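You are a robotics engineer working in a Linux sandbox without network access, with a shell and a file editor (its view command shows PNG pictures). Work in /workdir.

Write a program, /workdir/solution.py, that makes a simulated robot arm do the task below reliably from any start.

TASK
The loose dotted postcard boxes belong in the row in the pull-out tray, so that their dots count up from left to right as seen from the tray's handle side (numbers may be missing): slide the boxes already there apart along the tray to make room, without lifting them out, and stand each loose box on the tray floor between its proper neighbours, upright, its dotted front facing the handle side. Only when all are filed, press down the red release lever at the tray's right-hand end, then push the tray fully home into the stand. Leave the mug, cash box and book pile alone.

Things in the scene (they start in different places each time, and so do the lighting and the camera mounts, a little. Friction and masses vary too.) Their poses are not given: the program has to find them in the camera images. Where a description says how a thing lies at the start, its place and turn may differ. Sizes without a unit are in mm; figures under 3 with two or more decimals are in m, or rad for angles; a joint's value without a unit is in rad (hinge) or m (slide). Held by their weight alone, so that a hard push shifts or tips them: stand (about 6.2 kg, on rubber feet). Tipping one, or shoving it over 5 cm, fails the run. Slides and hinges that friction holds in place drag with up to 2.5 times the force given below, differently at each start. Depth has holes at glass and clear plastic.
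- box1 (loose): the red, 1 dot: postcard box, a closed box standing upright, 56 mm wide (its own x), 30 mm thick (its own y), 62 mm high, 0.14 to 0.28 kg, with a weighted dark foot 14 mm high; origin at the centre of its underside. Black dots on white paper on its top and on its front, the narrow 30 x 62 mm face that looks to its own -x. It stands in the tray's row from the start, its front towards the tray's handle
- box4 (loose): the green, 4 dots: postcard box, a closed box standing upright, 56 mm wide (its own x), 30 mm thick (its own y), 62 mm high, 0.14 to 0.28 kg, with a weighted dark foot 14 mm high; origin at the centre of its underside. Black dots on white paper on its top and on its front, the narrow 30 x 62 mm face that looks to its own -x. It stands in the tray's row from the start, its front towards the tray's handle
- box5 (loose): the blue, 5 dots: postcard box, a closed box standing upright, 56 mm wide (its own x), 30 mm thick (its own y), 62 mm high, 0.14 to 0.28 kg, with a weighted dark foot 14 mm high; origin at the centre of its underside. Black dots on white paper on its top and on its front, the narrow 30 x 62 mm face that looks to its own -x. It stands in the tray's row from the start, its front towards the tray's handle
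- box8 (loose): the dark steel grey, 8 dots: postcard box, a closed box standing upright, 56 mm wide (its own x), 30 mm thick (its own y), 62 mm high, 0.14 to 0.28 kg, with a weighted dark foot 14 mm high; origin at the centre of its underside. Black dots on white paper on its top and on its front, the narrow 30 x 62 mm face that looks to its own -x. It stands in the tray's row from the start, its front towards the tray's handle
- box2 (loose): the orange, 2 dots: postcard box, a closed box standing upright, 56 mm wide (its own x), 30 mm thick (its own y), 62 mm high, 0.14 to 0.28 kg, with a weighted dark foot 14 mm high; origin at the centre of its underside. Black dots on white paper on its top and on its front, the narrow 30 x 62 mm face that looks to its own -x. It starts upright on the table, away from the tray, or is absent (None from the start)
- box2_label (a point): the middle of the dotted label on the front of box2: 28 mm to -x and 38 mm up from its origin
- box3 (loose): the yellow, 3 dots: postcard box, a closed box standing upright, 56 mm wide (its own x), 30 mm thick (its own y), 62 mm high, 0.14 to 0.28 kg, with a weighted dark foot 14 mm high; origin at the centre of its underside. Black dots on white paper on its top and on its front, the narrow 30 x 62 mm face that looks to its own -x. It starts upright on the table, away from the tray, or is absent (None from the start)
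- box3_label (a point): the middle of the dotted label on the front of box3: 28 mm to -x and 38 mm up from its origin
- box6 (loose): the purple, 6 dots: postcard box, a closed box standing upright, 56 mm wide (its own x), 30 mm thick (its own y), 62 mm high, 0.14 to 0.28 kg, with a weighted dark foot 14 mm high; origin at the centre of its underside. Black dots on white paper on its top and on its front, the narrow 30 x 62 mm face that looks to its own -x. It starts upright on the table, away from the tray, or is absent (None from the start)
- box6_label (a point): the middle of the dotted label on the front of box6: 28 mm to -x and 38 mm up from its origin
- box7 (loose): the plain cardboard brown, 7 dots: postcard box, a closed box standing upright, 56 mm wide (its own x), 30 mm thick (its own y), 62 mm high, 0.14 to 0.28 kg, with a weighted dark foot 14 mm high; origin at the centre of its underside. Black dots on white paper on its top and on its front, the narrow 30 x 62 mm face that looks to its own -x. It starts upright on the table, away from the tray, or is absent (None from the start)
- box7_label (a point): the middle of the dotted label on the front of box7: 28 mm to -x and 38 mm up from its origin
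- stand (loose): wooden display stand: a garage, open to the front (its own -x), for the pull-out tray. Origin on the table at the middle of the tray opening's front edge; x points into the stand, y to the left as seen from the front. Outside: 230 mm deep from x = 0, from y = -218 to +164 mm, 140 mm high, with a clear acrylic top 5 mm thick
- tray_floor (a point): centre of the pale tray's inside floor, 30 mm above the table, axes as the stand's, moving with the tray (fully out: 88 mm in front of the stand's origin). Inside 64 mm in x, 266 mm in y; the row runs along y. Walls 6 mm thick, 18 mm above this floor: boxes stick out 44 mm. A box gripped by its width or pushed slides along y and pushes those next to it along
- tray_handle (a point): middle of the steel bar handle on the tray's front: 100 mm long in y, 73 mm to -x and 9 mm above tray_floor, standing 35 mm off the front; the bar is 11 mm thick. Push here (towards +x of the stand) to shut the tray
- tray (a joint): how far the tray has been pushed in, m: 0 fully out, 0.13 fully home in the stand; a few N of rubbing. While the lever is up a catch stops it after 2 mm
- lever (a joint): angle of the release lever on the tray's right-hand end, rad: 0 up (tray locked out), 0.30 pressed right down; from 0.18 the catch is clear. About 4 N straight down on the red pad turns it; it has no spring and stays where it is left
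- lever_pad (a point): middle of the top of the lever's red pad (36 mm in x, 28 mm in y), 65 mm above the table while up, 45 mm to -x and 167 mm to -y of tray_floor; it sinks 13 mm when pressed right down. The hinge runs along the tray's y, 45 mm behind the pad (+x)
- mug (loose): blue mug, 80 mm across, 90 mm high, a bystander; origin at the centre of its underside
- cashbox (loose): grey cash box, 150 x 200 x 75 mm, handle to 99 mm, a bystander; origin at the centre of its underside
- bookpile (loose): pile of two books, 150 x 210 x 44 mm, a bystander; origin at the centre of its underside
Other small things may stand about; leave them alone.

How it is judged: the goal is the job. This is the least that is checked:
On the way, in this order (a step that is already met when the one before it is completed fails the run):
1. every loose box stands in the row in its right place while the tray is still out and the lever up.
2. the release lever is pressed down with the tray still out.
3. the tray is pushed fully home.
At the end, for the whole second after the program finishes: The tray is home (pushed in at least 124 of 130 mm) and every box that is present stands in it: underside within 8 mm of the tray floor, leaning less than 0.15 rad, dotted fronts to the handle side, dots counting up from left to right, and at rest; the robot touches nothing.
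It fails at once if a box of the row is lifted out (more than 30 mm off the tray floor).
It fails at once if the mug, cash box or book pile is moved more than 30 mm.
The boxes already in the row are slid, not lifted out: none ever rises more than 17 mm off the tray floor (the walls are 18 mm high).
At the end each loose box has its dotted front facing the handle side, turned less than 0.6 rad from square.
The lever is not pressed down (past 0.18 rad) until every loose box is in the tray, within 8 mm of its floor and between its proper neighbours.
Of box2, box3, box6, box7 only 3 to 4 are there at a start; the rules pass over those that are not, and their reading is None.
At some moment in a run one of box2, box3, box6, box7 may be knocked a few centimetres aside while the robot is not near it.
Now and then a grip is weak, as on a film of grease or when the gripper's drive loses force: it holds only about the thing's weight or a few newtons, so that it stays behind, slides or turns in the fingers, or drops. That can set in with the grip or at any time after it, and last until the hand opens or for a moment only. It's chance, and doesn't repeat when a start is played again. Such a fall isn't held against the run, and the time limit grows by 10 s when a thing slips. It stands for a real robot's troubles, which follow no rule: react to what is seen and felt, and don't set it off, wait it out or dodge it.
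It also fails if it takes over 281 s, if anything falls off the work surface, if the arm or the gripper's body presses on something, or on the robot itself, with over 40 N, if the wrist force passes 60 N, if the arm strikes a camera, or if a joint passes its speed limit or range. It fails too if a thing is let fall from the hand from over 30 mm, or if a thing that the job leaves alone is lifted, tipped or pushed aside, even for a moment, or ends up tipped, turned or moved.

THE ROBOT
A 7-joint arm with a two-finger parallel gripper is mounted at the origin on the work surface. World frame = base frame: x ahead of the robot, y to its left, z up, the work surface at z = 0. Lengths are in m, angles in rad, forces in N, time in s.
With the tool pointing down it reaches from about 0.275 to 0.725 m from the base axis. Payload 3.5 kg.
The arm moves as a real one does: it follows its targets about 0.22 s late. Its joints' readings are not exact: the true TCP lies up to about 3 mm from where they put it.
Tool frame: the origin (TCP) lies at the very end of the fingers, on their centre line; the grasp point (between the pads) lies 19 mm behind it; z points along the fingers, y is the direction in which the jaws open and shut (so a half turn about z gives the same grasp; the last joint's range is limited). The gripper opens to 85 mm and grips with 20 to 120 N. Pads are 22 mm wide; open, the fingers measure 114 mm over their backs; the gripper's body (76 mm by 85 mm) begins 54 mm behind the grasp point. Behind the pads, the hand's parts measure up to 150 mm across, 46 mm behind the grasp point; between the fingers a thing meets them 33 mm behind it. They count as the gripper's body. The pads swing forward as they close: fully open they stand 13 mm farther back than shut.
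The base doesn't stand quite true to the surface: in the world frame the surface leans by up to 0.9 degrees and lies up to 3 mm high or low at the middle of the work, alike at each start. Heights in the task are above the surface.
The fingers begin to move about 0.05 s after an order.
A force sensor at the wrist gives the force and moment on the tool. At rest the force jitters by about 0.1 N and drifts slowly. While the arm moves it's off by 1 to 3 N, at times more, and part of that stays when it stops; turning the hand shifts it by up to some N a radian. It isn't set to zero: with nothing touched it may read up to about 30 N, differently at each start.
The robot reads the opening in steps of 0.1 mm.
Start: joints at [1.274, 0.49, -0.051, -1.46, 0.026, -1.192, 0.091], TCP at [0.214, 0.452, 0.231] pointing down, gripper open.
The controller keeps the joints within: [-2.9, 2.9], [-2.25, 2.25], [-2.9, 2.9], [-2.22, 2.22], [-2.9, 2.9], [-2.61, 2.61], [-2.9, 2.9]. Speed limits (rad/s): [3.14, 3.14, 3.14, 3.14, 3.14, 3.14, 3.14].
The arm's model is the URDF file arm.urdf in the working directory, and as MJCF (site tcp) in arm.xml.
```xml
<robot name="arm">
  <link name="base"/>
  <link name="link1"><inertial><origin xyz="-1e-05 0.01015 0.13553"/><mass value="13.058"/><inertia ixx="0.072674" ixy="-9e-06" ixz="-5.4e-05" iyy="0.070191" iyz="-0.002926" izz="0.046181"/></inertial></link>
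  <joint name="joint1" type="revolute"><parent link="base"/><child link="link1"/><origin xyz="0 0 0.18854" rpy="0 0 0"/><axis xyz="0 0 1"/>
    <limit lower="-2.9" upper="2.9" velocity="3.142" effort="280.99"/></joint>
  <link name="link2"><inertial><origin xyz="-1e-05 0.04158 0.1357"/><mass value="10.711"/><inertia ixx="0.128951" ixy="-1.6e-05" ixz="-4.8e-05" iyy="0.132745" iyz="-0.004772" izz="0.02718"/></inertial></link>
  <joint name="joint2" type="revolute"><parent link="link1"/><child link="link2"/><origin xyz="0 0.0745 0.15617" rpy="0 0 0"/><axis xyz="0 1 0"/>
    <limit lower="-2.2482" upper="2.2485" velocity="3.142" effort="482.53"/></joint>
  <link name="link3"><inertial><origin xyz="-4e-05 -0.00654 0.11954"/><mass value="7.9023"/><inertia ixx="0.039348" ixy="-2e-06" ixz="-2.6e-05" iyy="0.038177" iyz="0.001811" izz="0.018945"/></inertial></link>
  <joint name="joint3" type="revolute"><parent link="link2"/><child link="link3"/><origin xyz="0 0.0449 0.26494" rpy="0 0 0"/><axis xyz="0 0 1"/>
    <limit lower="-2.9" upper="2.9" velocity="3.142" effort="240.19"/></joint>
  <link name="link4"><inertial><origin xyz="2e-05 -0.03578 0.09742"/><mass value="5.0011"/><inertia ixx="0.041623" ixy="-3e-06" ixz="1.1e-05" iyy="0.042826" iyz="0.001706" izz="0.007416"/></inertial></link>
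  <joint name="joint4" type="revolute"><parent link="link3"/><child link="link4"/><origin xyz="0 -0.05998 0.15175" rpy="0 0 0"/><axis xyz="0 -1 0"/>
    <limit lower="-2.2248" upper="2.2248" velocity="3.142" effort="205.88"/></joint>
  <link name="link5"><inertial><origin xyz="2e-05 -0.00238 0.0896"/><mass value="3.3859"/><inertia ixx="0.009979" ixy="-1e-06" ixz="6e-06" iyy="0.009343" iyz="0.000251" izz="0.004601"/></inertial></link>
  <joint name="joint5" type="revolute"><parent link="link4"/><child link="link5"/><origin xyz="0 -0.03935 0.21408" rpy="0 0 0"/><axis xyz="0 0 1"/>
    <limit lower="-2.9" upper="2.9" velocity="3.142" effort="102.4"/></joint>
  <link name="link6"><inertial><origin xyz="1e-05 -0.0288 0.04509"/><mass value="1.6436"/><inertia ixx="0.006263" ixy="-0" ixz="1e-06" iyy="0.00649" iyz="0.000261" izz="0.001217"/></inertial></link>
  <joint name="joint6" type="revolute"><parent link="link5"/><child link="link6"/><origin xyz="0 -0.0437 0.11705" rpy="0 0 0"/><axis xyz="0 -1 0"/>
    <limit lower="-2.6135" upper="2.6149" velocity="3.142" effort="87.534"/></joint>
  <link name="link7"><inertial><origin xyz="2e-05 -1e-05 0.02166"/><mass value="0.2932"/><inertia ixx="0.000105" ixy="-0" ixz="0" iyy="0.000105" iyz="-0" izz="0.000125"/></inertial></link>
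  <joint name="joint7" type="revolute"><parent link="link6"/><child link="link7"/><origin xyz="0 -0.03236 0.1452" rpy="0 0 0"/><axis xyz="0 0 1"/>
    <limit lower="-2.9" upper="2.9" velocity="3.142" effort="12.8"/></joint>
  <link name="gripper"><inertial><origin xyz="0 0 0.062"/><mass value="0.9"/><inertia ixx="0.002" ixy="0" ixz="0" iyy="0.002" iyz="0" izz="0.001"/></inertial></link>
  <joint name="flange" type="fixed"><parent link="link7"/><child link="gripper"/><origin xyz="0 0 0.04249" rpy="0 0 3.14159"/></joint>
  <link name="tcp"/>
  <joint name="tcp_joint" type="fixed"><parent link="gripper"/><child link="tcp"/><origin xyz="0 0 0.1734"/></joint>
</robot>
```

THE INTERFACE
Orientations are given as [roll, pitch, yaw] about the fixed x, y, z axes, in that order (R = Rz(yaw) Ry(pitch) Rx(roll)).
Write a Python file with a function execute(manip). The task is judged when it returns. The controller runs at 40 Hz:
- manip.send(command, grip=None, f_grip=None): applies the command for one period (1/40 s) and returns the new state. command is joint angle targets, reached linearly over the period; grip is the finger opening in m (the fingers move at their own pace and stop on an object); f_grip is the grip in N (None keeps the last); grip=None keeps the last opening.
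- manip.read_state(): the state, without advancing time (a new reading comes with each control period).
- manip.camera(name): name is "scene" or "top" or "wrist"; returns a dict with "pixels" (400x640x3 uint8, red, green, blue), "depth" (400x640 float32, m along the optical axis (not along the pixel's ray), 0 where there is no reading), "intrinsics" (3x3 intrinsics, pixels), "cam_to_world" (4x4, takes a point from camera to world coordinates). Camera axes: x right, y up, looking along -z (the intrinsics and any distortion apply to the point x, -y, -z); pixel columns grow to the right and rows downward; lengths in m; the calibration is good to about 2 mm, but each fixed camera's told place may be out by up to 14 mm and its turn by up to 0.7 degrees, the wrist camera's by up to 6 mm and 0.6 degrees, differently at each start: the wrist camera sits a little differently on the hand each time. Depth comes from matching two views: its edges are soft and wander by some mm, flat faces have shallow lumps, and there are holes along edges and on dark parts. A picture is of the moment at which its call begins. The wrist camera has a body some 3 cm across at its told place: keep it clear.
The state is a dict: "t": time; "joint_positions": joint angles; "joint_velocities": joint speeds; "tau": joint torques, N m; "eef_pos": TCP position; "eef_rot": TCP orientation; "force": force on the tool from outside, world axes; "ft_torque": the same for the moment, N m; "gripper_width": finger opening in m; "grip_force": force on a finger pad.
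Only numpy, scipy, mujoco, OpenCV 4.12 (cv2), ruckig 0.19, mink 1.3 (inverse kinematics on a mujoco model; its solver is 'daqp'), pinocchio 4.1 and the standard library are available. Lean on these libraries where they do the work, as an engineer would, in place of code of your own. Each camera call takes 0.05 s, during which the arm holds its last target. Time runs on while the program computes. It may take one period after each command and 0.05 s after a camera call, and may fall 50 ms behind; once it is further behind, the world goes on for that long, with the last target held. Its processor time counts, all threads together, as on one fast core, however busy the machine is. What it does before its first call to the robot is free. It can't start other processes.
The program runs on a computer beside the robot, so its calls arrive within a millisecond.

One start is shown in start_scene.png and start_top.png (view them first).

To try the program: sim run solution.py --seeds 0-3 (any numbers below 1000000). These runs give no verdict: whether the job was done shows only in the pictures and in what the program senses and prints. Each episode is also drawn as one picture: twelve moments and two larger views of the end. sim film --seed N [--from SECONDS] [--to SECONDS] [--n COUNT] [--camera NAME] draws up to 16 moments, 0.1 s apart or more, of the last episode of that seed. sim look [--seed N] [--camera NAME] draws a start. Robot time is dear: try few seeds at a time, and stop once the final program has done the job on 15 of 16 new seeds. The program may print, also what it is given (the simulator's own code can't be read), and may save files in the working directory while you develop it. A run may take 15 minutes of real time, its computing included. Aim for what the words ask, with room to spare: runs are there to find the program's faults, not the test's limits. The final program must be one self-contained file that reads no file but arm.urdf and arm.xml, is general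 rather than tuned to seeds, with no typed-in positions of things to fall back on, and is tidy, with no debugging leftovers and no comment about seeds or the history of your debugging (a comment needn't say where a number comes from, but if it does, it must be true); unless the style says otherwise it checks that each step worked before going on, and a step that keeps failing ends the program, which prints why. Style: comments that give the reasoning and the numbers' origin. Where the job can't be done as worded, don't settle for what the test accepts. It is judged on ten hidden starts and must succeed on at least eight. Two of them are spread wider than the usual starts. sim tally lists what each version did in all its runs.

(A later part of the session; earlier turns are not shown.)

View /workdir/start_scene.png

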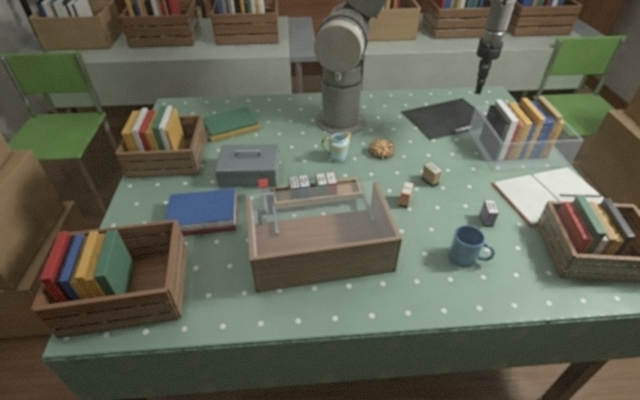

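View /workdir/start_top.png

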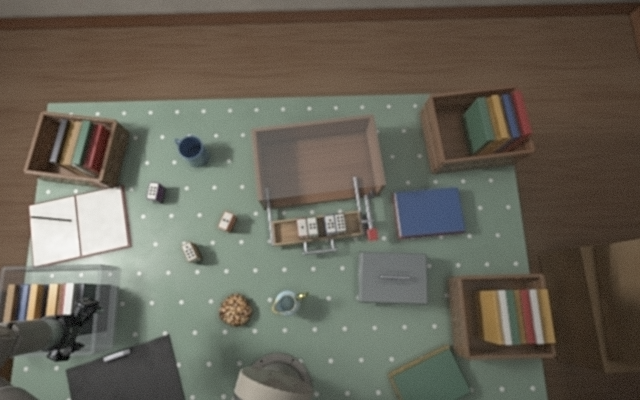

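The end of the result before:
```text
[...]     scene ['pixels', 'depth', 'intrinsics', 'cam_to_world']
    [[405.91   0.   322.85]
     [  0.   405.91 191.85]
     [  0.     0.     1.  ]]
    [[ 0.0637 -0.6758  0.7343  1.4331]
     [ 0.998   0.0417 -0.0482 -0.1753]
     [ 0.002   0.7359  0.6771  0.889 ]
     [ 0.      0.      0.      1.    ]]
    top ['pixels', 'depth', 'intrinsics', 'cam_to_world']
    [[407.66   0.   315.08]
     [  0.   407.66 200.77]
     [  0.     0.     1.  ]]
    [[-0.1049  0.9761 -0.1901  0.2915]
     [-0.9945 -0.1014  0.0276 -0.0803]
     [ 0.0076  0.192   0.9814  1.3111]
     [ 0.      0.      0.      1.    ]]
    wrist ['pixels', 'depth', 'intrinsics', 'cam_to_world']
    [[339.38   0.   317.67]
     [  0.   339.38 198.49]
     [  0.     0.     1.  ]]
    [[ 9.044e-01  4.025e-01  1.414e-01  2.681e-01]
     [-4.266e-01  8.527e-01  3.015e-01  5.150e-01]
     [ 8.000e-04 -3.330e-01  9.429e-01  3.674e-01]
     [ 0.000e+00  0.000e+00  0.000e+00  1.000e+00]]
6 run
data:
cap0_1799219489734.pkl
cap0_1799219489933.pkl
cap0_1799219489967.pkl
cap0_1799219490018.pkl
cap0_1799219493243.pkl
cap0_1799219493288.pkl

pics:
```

```bash
cd /workdir; cat > dev/v0.py <<'E'
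import pickle,glob,cv2,numpy as np
fs=sorted(glob.glob('data/cap0*'))
ims=[pickle.load(open(f,'rb')) for f in fs]
t=[d['top']['pixels'] for d in ims]
cv2.imwrite('pics/a.png',np.vstack([np.hstack(t[i:i+2]) for i in (0,2,4)])[:,:,::-1])
d=ims[0]
def hm(c):
    K=c['intrinsics'];T=c['cam_to_world'];z=c['depth'];v,u=np.mgrid[:400,:640]
    P=np.stack([(u-K[0,2])/K[0,0]*z,-(v-K[1,2])/K[1,1]*z,-z],-1)@T[:3,:3].T+T[:3,3]
    h=cv2.applyColorMap(np.clip((P[...,2]+.02)/.18*255,0,255).astype(np.uint8),cv2.COLORMAP_TURBO);h[z==0]=0
    return np.hstack([c['pixels'][:,:,::-1],h])
cv2.imwrite('pics/b.png',np.vstack([hm(d[n]) for n in('top','scene','wrist')]))
E
python3 dev/v0.py
```

View /workdir/pics/a.png

View /workdir/pics/b.png

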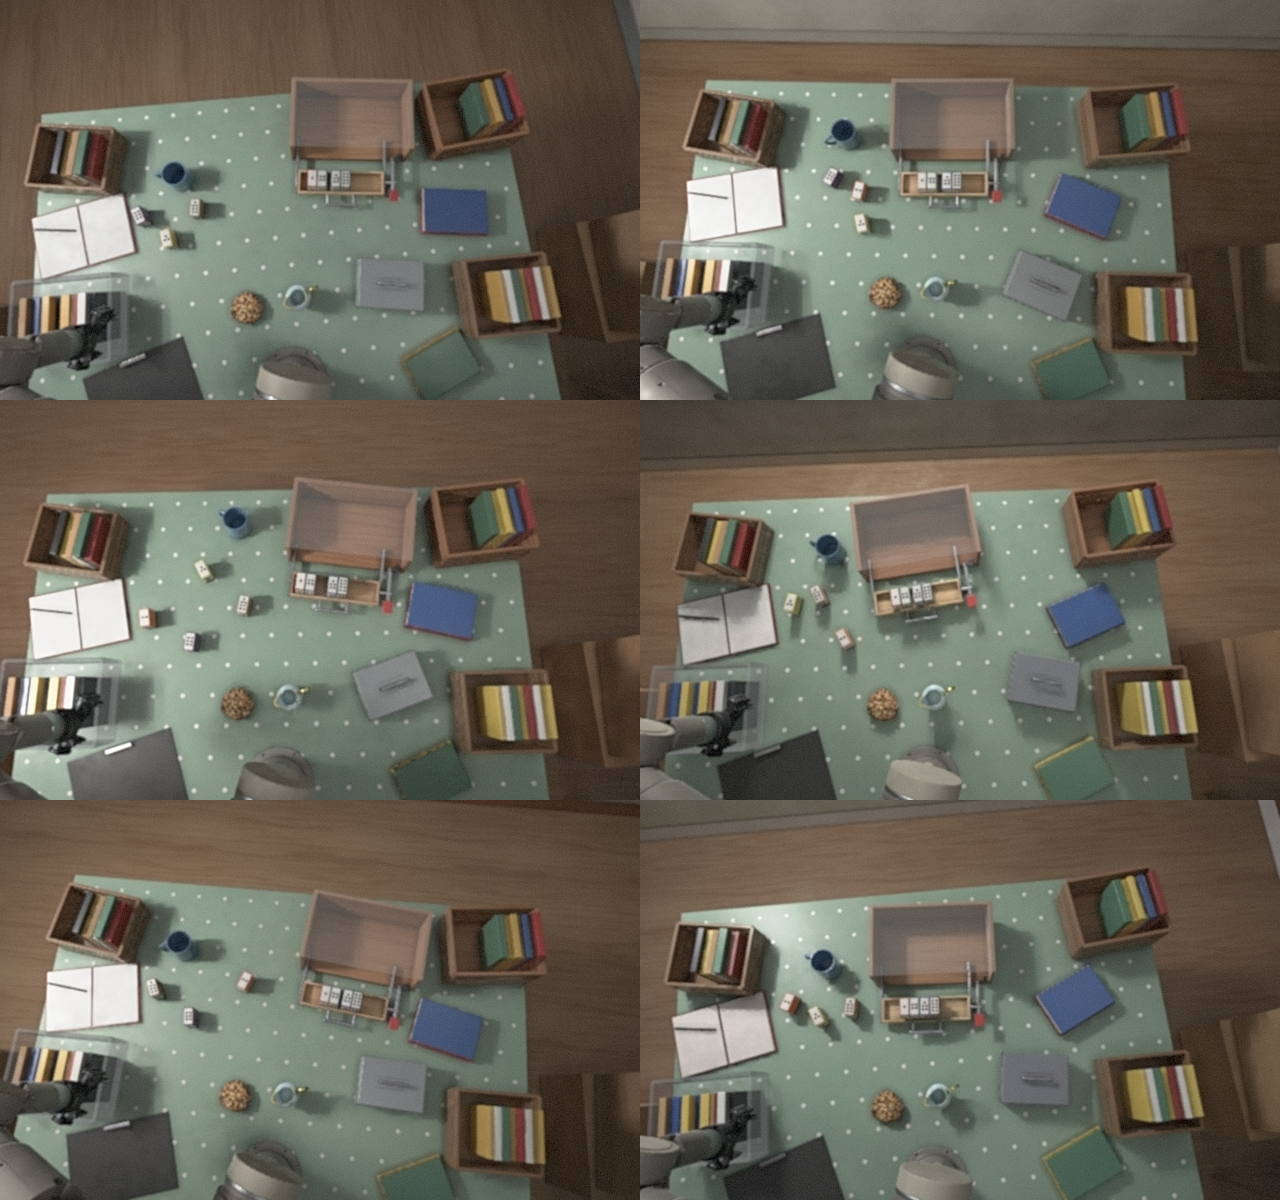

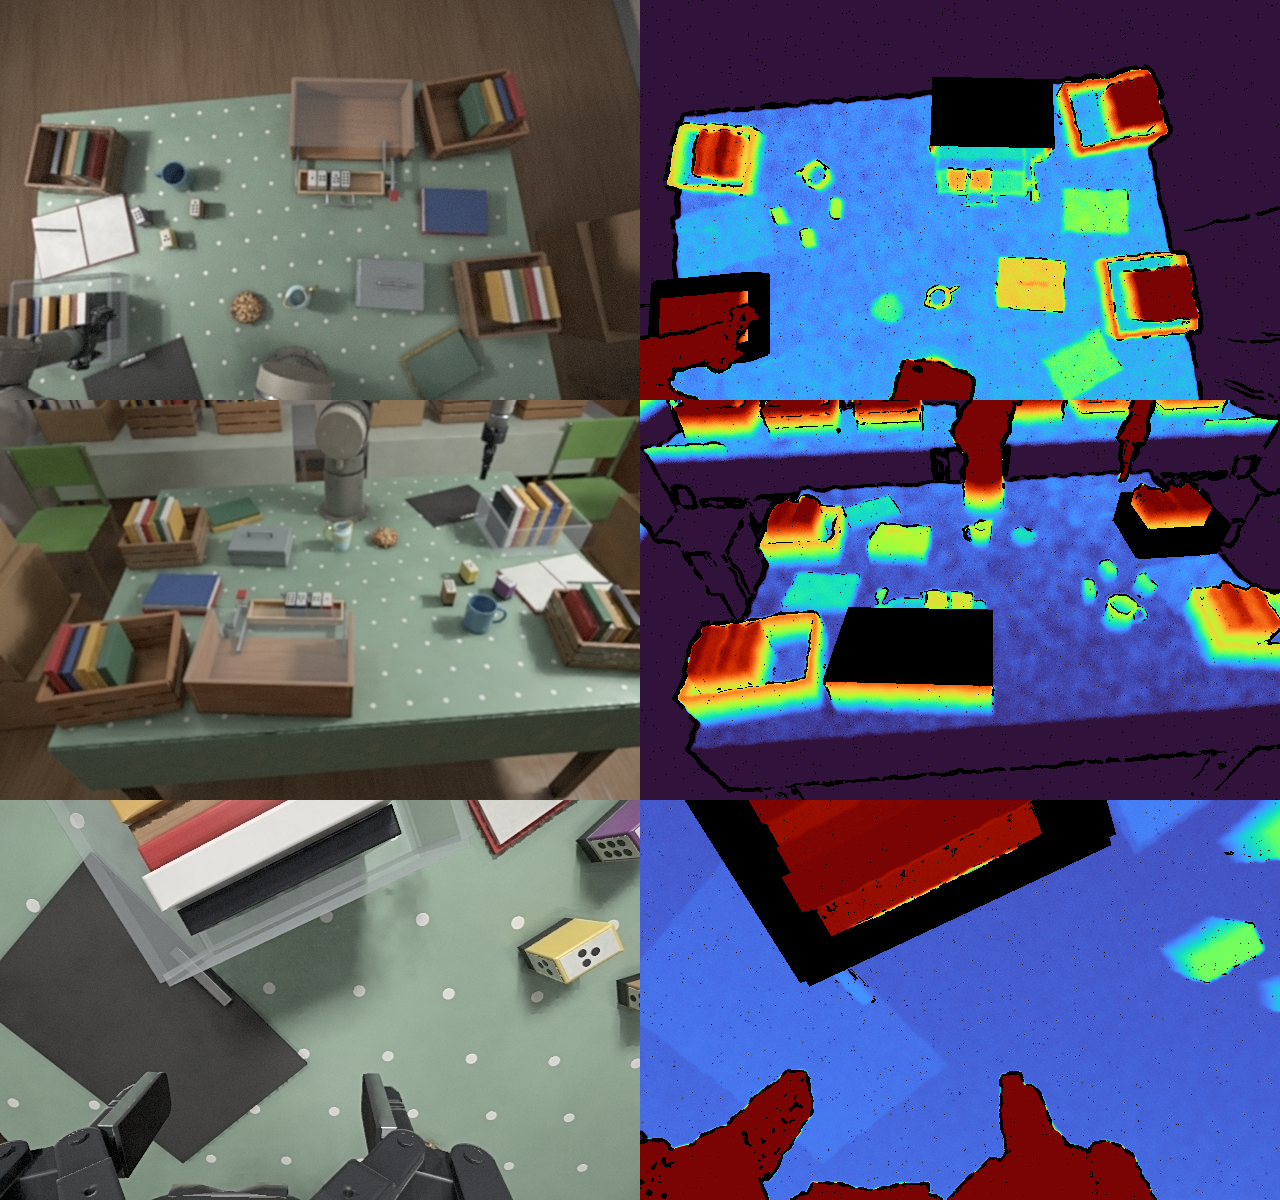

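```bash
cd /workdir; cat > dev/base.py <<'E'
import numpy as np, mujoco, cv2
from scipy.spatial.transform import Rotation as Rot
DT=1/40
def cloud(c,T=None):
    K=c['intrinsics'];T=c['cam_to_world'] if T is None else T;z=c['depth'];v,u=np.mgrid[:400,:640]
    return np.stack([(u-K[0,2])/K[0,0]*z,-(v-K[1,2])/K[1,1]*z,-z],-1)@T[:3,:3].T+T[:3,3]
def onplane(c,uv,h):
    K=c['intrinsics'];T=c['cam_to_world'];uv=np.asarray(uv,float)
    d=np.stack([(uv[...,0]-K[0,2])/K[0,0],-(uv[...,1]-K[1,2])/K[1,1],-np.ones(uv.shape[:-1])],-1)@T[:3,:3].T
    return T[:3,3]+d*((h-T[2,3])/d[...,2])[...,None]
def coarse(c):
    P=cloud(c);ok=c['depth']>0
    m=cv2.morphologyEx((~ok).astype(np.uint8),cv2.MORPH_OPEN,np.ones((9,9)))
    n,l,st,_=cv2.connectedComponentsWithStats(m);out=None
    for i in range(1,n):
        v,u=np.nonzero(l==i);p=onplane(c,np.c_[u,v],.14)[:,:2]
        (cx,cy),(a,b),ang=cv2.minAreaRect((p*1000).astype(np.float32))
        if a>b:a,b,ang=b,a,ang+90
        if abs(a-230)<30 and abs(b-382)<30:
            yaw=(np.radians(ang)+np.pi/2)%np.pi-np.pi/2
            R=Rot.from_euler('z',yaw).as_matrix()
            out=(np.array([cx,cy,0])/1000+R@[-.115-.088,.027,0],yaw,a,b)
    H=P[...,2]
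    m=(ok&(H>.035)&(H<.2)).astype(np.uint8)
    n,l,st,_=cv2.connectedComponentsWithStats(m);bx=[]
    for i in range(1,n):
        p=P[l==i]
        if 60<len(p)<400 and .045<np.percentile(p[:,2],80)<.085 and np.linalg.norm(p[:,:2].mean(0)-out[0][:2])>.2 and .3<np.linalg.norm(p[:,:2].mean(0))<.8:
            r=cv2.minAreaRect((p[:,:2]*1000).astype(np.float32))
            if max(r[1])<75 and min(r[1])<50:bx.append((p.mean(0),r))
    return out,bx
def down(yaw,tilt=0): return Rot.from_euler('xyz',[np.pi,-tilt,yaw]).as_matrix()
class Arm:
    def __init__(s,manip):
        s.m=mujoco.MjModel.from_xml_path('arm.xml');s.d=mujoco.MjData(s.m);s.io=manip
        s.s=manip.read_state();s.q=np.array(s.s['joint_positions']);s.log=[]
        s.p,s.R=s.fk(s.q)
    def fk(s,q):
        s.d.qpos[:]=q;mujoco.mj_kinematics(s.m,s.d);mujoco.mj_comPos(s.m,s.d)
        return s.d.site_xpos[0].copy(),s.d.site_xmat[0].reshape(3,3).copy()
    def ik(s,p,R,q):
        q=q.copy();J=np.zeros((6,7))
        for i in range(30):
            a,b=s.fk(q);e=np.r_[p-a,Rot.from_matrix(R@b.T).as_rotvec()]
            if i and np.abs(e).max()<1e-6:break
            mujoco.mj_jacSite(s.m,s.d,J[:3],J[3:],0);J[:,2]=0
            q+=np.linalg.solve(J.T@J+1e-6*np.eye(7),J.T@e)
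        return q
    def send(s,q,**k):
        s.q=q;s.s=s.io.send(q,**k);s.log.append((q.copy(),s.s))
    def hold(s,t,**k):
        for i in range(int(t/DT)):s.send(s.q,**k)
    def move(s,p,yaw,v=.3,wait=.8):
        p=np.array(p,float);y0=np.arctan2(s.R[1,0],s.R[0,0]);p0=s.p
        n=int(max(.5,1.9*np.linalg.norm(p-p0)/v,1.9*abs(yaw-y0)/1.8)/DT)
        for i in range(1,n+1):
            u=i/n;u=u**3*(10-15*u+6*u*u)
            s.p=p0+u*(p-p0);s.R=down(y0+u*(yaw-y0));s.send(s.ik(s.p,s.R,s.q))
        s.hold(wait)
E
cat > dev/t.py <<'E'
import sys;sys.path.insert(0,'dev')
from base import *;import pickle,glob
for f in sorted(glob.glob('data/cap0*')):
    d=pickle.load(open(f,'rb'));o,b=coarse(d['top']);print(o);[print('   ',np.round(p,3),np.round(r[1]),round(r[2])) for p,r in b]
E
python3 dev/t.py
```

```text
(array([ 0.61460101, -0.20563563,  0.        ]), np.float64(-0.11299725926178894), 232.39012145996094, 384.66009521484375)
    [0.569 0.263 0.063] [43. 70.] 85
    [0.56  0.441 0.06 ] [71. 45.] 26
    [0.481 0.352 0.063] [68. 49.] 3
(array([ 0.58492218, -0.06154152,  0.        ]), np.float64(0.026047219730871873), 227.8510284423828, 382.0085144042969)
    [0.594 0.302 0.052] [45. 58.] 65
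    [0.552 0.209 0.055] [37. 59.] 81
    [0.446 0.195 0.055] [62. 35.] 12
(array([ 0.5979122 , -0.18623665,  0.        ]), np.float64(-0.13467965159277817), 246.0630645751953, 383.0567321777344)
    [0.666 0.231 0.053] [61. 33.] 24
    [0.544 0.106 0.055] [37. 64.] 81
    [0.512 0.404 0.054] [65. 44.] 4
    [0.434 0.267 0.054] [39. 59.] 80
(array([0.56273264, 0.02653297, 0.        ]), np.float64(0.12186669256808158), 246.3163604736328, 378.4823303222656)
    [0.575 0.344 0.048] [54. 32.] 21
    [0.549 0.431 0.048] [39. 53.] 78
    [0.432 0.261 0.05 ] [56. 31.] 30
(array([ 0.55411646, -0.18938033,  0.        ]), np.float64(-0.12497043204862202), 241.2793426513672, 378.7249755859375)
    [0.675 0.336 0.047] [34. 71.] 40
    [0.591 0.136 0.044] [30. 55.] 68
    [0.546 0.424 0.042] [58. 26.] 23
    [0.46  0.297 0.043] [55. 29.] 8
(array([ 0.52032545, -0.02320562,  0.        ]), np.float64(-0.06524465038779681), 227.98883056640625, 377.1694030761719)
    [0.586 0.407 0.045] [32. 50.] 71
    [0.552 0.212 0.048] [30. 58.] 76
    [0.533 0.318 0.046] [67. 36.] 22
```

```bash
cd /workdir; cat > dev/cap1.py <<'E'
import sys;sys.path.insert(0,'/workdir/dev')
from base import *;import pickle,time
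def execute(manip):
    a=Arm(manip);S=[]
    def snap(tag):
        c=manip.camera('wrist');c['state']=manip.read_state();c['tag']=tag;S.append(c)
        print(tag,np.round((c['state']['eef_pos']-a.p)*1000,2),np.round(c['state']['force'],1),round(c['state']['t'],2))
    top=manip.camera('top');(t,yaw,_,_),bx=coarse(top)
    R=Rot.from_euler('z',yaw).as_matrix()
    a.move([.3,.35,.3],np.pi/2)
    for i,(p,r) in enumerate(bx):
        a.move([p[0],p[1]-.03,.18],np.pi/2);snap('box%d'%i)
    a.move(t+R@[0,-.03,.2],yaw+np.pi/2);snap('t1')
    a.move(t+R@[0,-.03,.13],yaw+np.pi/2);snap('t2')
    a.move(t+R@[-.03,-.03,.2],yaw+np.pi/2)
    a.move(t+R@[-.03,0,.2],yaw);snap('t3')
    a.move(t+R@[0,.03,.2],yaw-np.pi/2);snap('t4')
    a.move(t+R@[0,.03,.13],yaw-np.pi/2);snap('t5')
    for w in (.07,.056,.03,0):
        a.hold(1,grip=w);snap('w%d'%(w*1000));print(a.s['gripper_width'])
    pickle.dump(dict(S=S,top=top,log=a.log,t=t,yaw=yaw),open('data/cap1_%d.pkl'%(t[0]*1000),'wb'))
E
sim run dev/cap1.py --seeds 0-2; ls data pics
```

```text
seed 0: ran (30.15 s)
  peaks (forces smoothed over 0.04 s; joint_speed as a share of its limit): {'wrist_N': 1.7, 'joint_speed': 0.56}
  printed:
    box0 [-0.01  0.04 -0.01] [  9.1  18.5 -31.5] 5.25
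    box1 [ 0.05 -0.02  0.01] [  9.3  19.2 -31.6] 7.2
    box2 [-0.   -0.02  0.  ] [  9.5  18.7 -31.2] 9.95
    box3 [ 0.06 -0.    0.01] [  9.6  19.  -31.4] 11.78
    t1 [0.   0.02 0.  ] [  9.6  18.5 -31.4] 15.65
    t2 [ 0.05 -0.1   0.16] [  9.5  18.8 -31.3] 17.0
    t3 [-0.02  0.01 -0.  ] [ 10.4  18.3 -31.4] 20.8
    t4 [ 0.03  0.07 -0.02] [  9.7  18.  -31.3] 23.3
    t5 [0.16 0.2  0.09] [  9.4  17.9 -31. ] 24.65
    w70 [-0.03 -0.07  0.01] [  9.5  17.8 -31. ] 25.7
    0.069972
    w56 [-0.02 -0.05  0.02] [  9.6  17.9 -31.1] 26.75
    0.056049
    w30 [-0.02 -0.05  0.02] [  9.6  17.9 -31.1] 27.8
    0.029988
    w0 [-0.02 -0.05  0.02] [  9.8  17.9 -31.2] 28.85
    0.0
seed 1: stopped at 4.08 s: joint 7 passed its speed limit (4.08 s)
  peaks (forces smoothed over 0.04 s; joint_speed as a share of its limit): {'wrist_N': 10.94, 'joint_speed': 1.11}
seed 2: ran (27.2 s)
  peaks (forces smoothed over 0.04 s; joint_speed as a share of its limit): {'wrist_N': 1.72, 'joint_speed': 0.56}
  printed:
    box0 [-0.03  0.07  0.02] [ -0.1  -7.1 -26.7] 4.65
    box1 [-0.01 -0.03  0.01] [ -0.5  -7.3 -26.7] 6.62
    box2 [ 0.18 -0.19  0.04] [ -0.7  -7.1 -26.9] 8.22
    t1 [ 0.09  0.19 -0.05] [ -0.4  -7.3 -26.6] 12.7
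    t2 [0.09 0.04 0.13] [ -0.1  -6.9 -26.7] 14.05
    t3 [-0.04 -0.02  0.02] [ -0.6  -7.3 -27. ] 17.85
    t4 [ 0.08  0.16 -0.05] [ -1.   -7.1 -27. ] 20.35
    t5 [0.09 0.01 0.15] [ -0.8  -7.1 -26.5] 21.7
    w70 [-0. -0.  0.] [ -0.8  -7.1 -26.7] 22.75
    0.069972
    w56 [-0.   -0.    0.01] [ -0.7  -7.  -26.5] 23.8
    0.056049
    w30 [-0.  0.  0.] [ -1.   -7.2 -26.6] 24.85
    0.029988
    w0 [-0.  0.  0.] [ -0.8  -7.3 -26.7] 25.9
    0.0
seed 0 drawn, picture: /workdir/pics/film_9_0.png
seed 1 drawn, picture: /workdir/pics/film_9_1.png
seed 2 drawn, picture: /workdir/pics/film_9_2.png
3 run
data:
cap0_1799219489734.pkl
cap0_1799219489933.pkl
cap0_1799219489967.pkl
cap0_1799219490018.pkl
cap0_1799219493243.pkl
cap0_1799219493288.pkl
cap1_597.pkl
cap1_614.pkl

pics:
a.png
b.png
film_9_0.png
film_9_1.png
film_9_2.png
```

```bash
cd /workdir; cat > dev/v1.py <<'E'
import sys;sys.path.insert(0,'dev')
from base import *;import pickle
d=pickle.load(open(sys.argv[1],'rb'))
def hm(c):
    P=cloud(c)
    h=cv2.applyColorMap(np.clip((P[...,2]+.01)/.15*255,0,255).astype(np.uint8),cv2.COLORMAP_TURBO);h[c['depth']==0]=0
    return np.hstack([c['pixels'][:,:,::-1],h])
cv2.imwrite(sys.argv[2],np.vstack([hm(c) for c in d['S'] if c['tag'] in sys.argv[3:]]))
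E
python3 dev/v1.py data/cap1_614.pkl pics/a.png box0 box1 box3;python3 dev/v1.py data/cap1_614.pkl pics/b.png t1 t2 t3 t4;python3 dev/v1.py data/cap1_614.pkl pics/c.png t5 w56 w0
```

View /workdir/pics/a.png

View /workdir/pics/b.png

View /workdir/pics/c.png

View /workdir/pics/film_9_1.png

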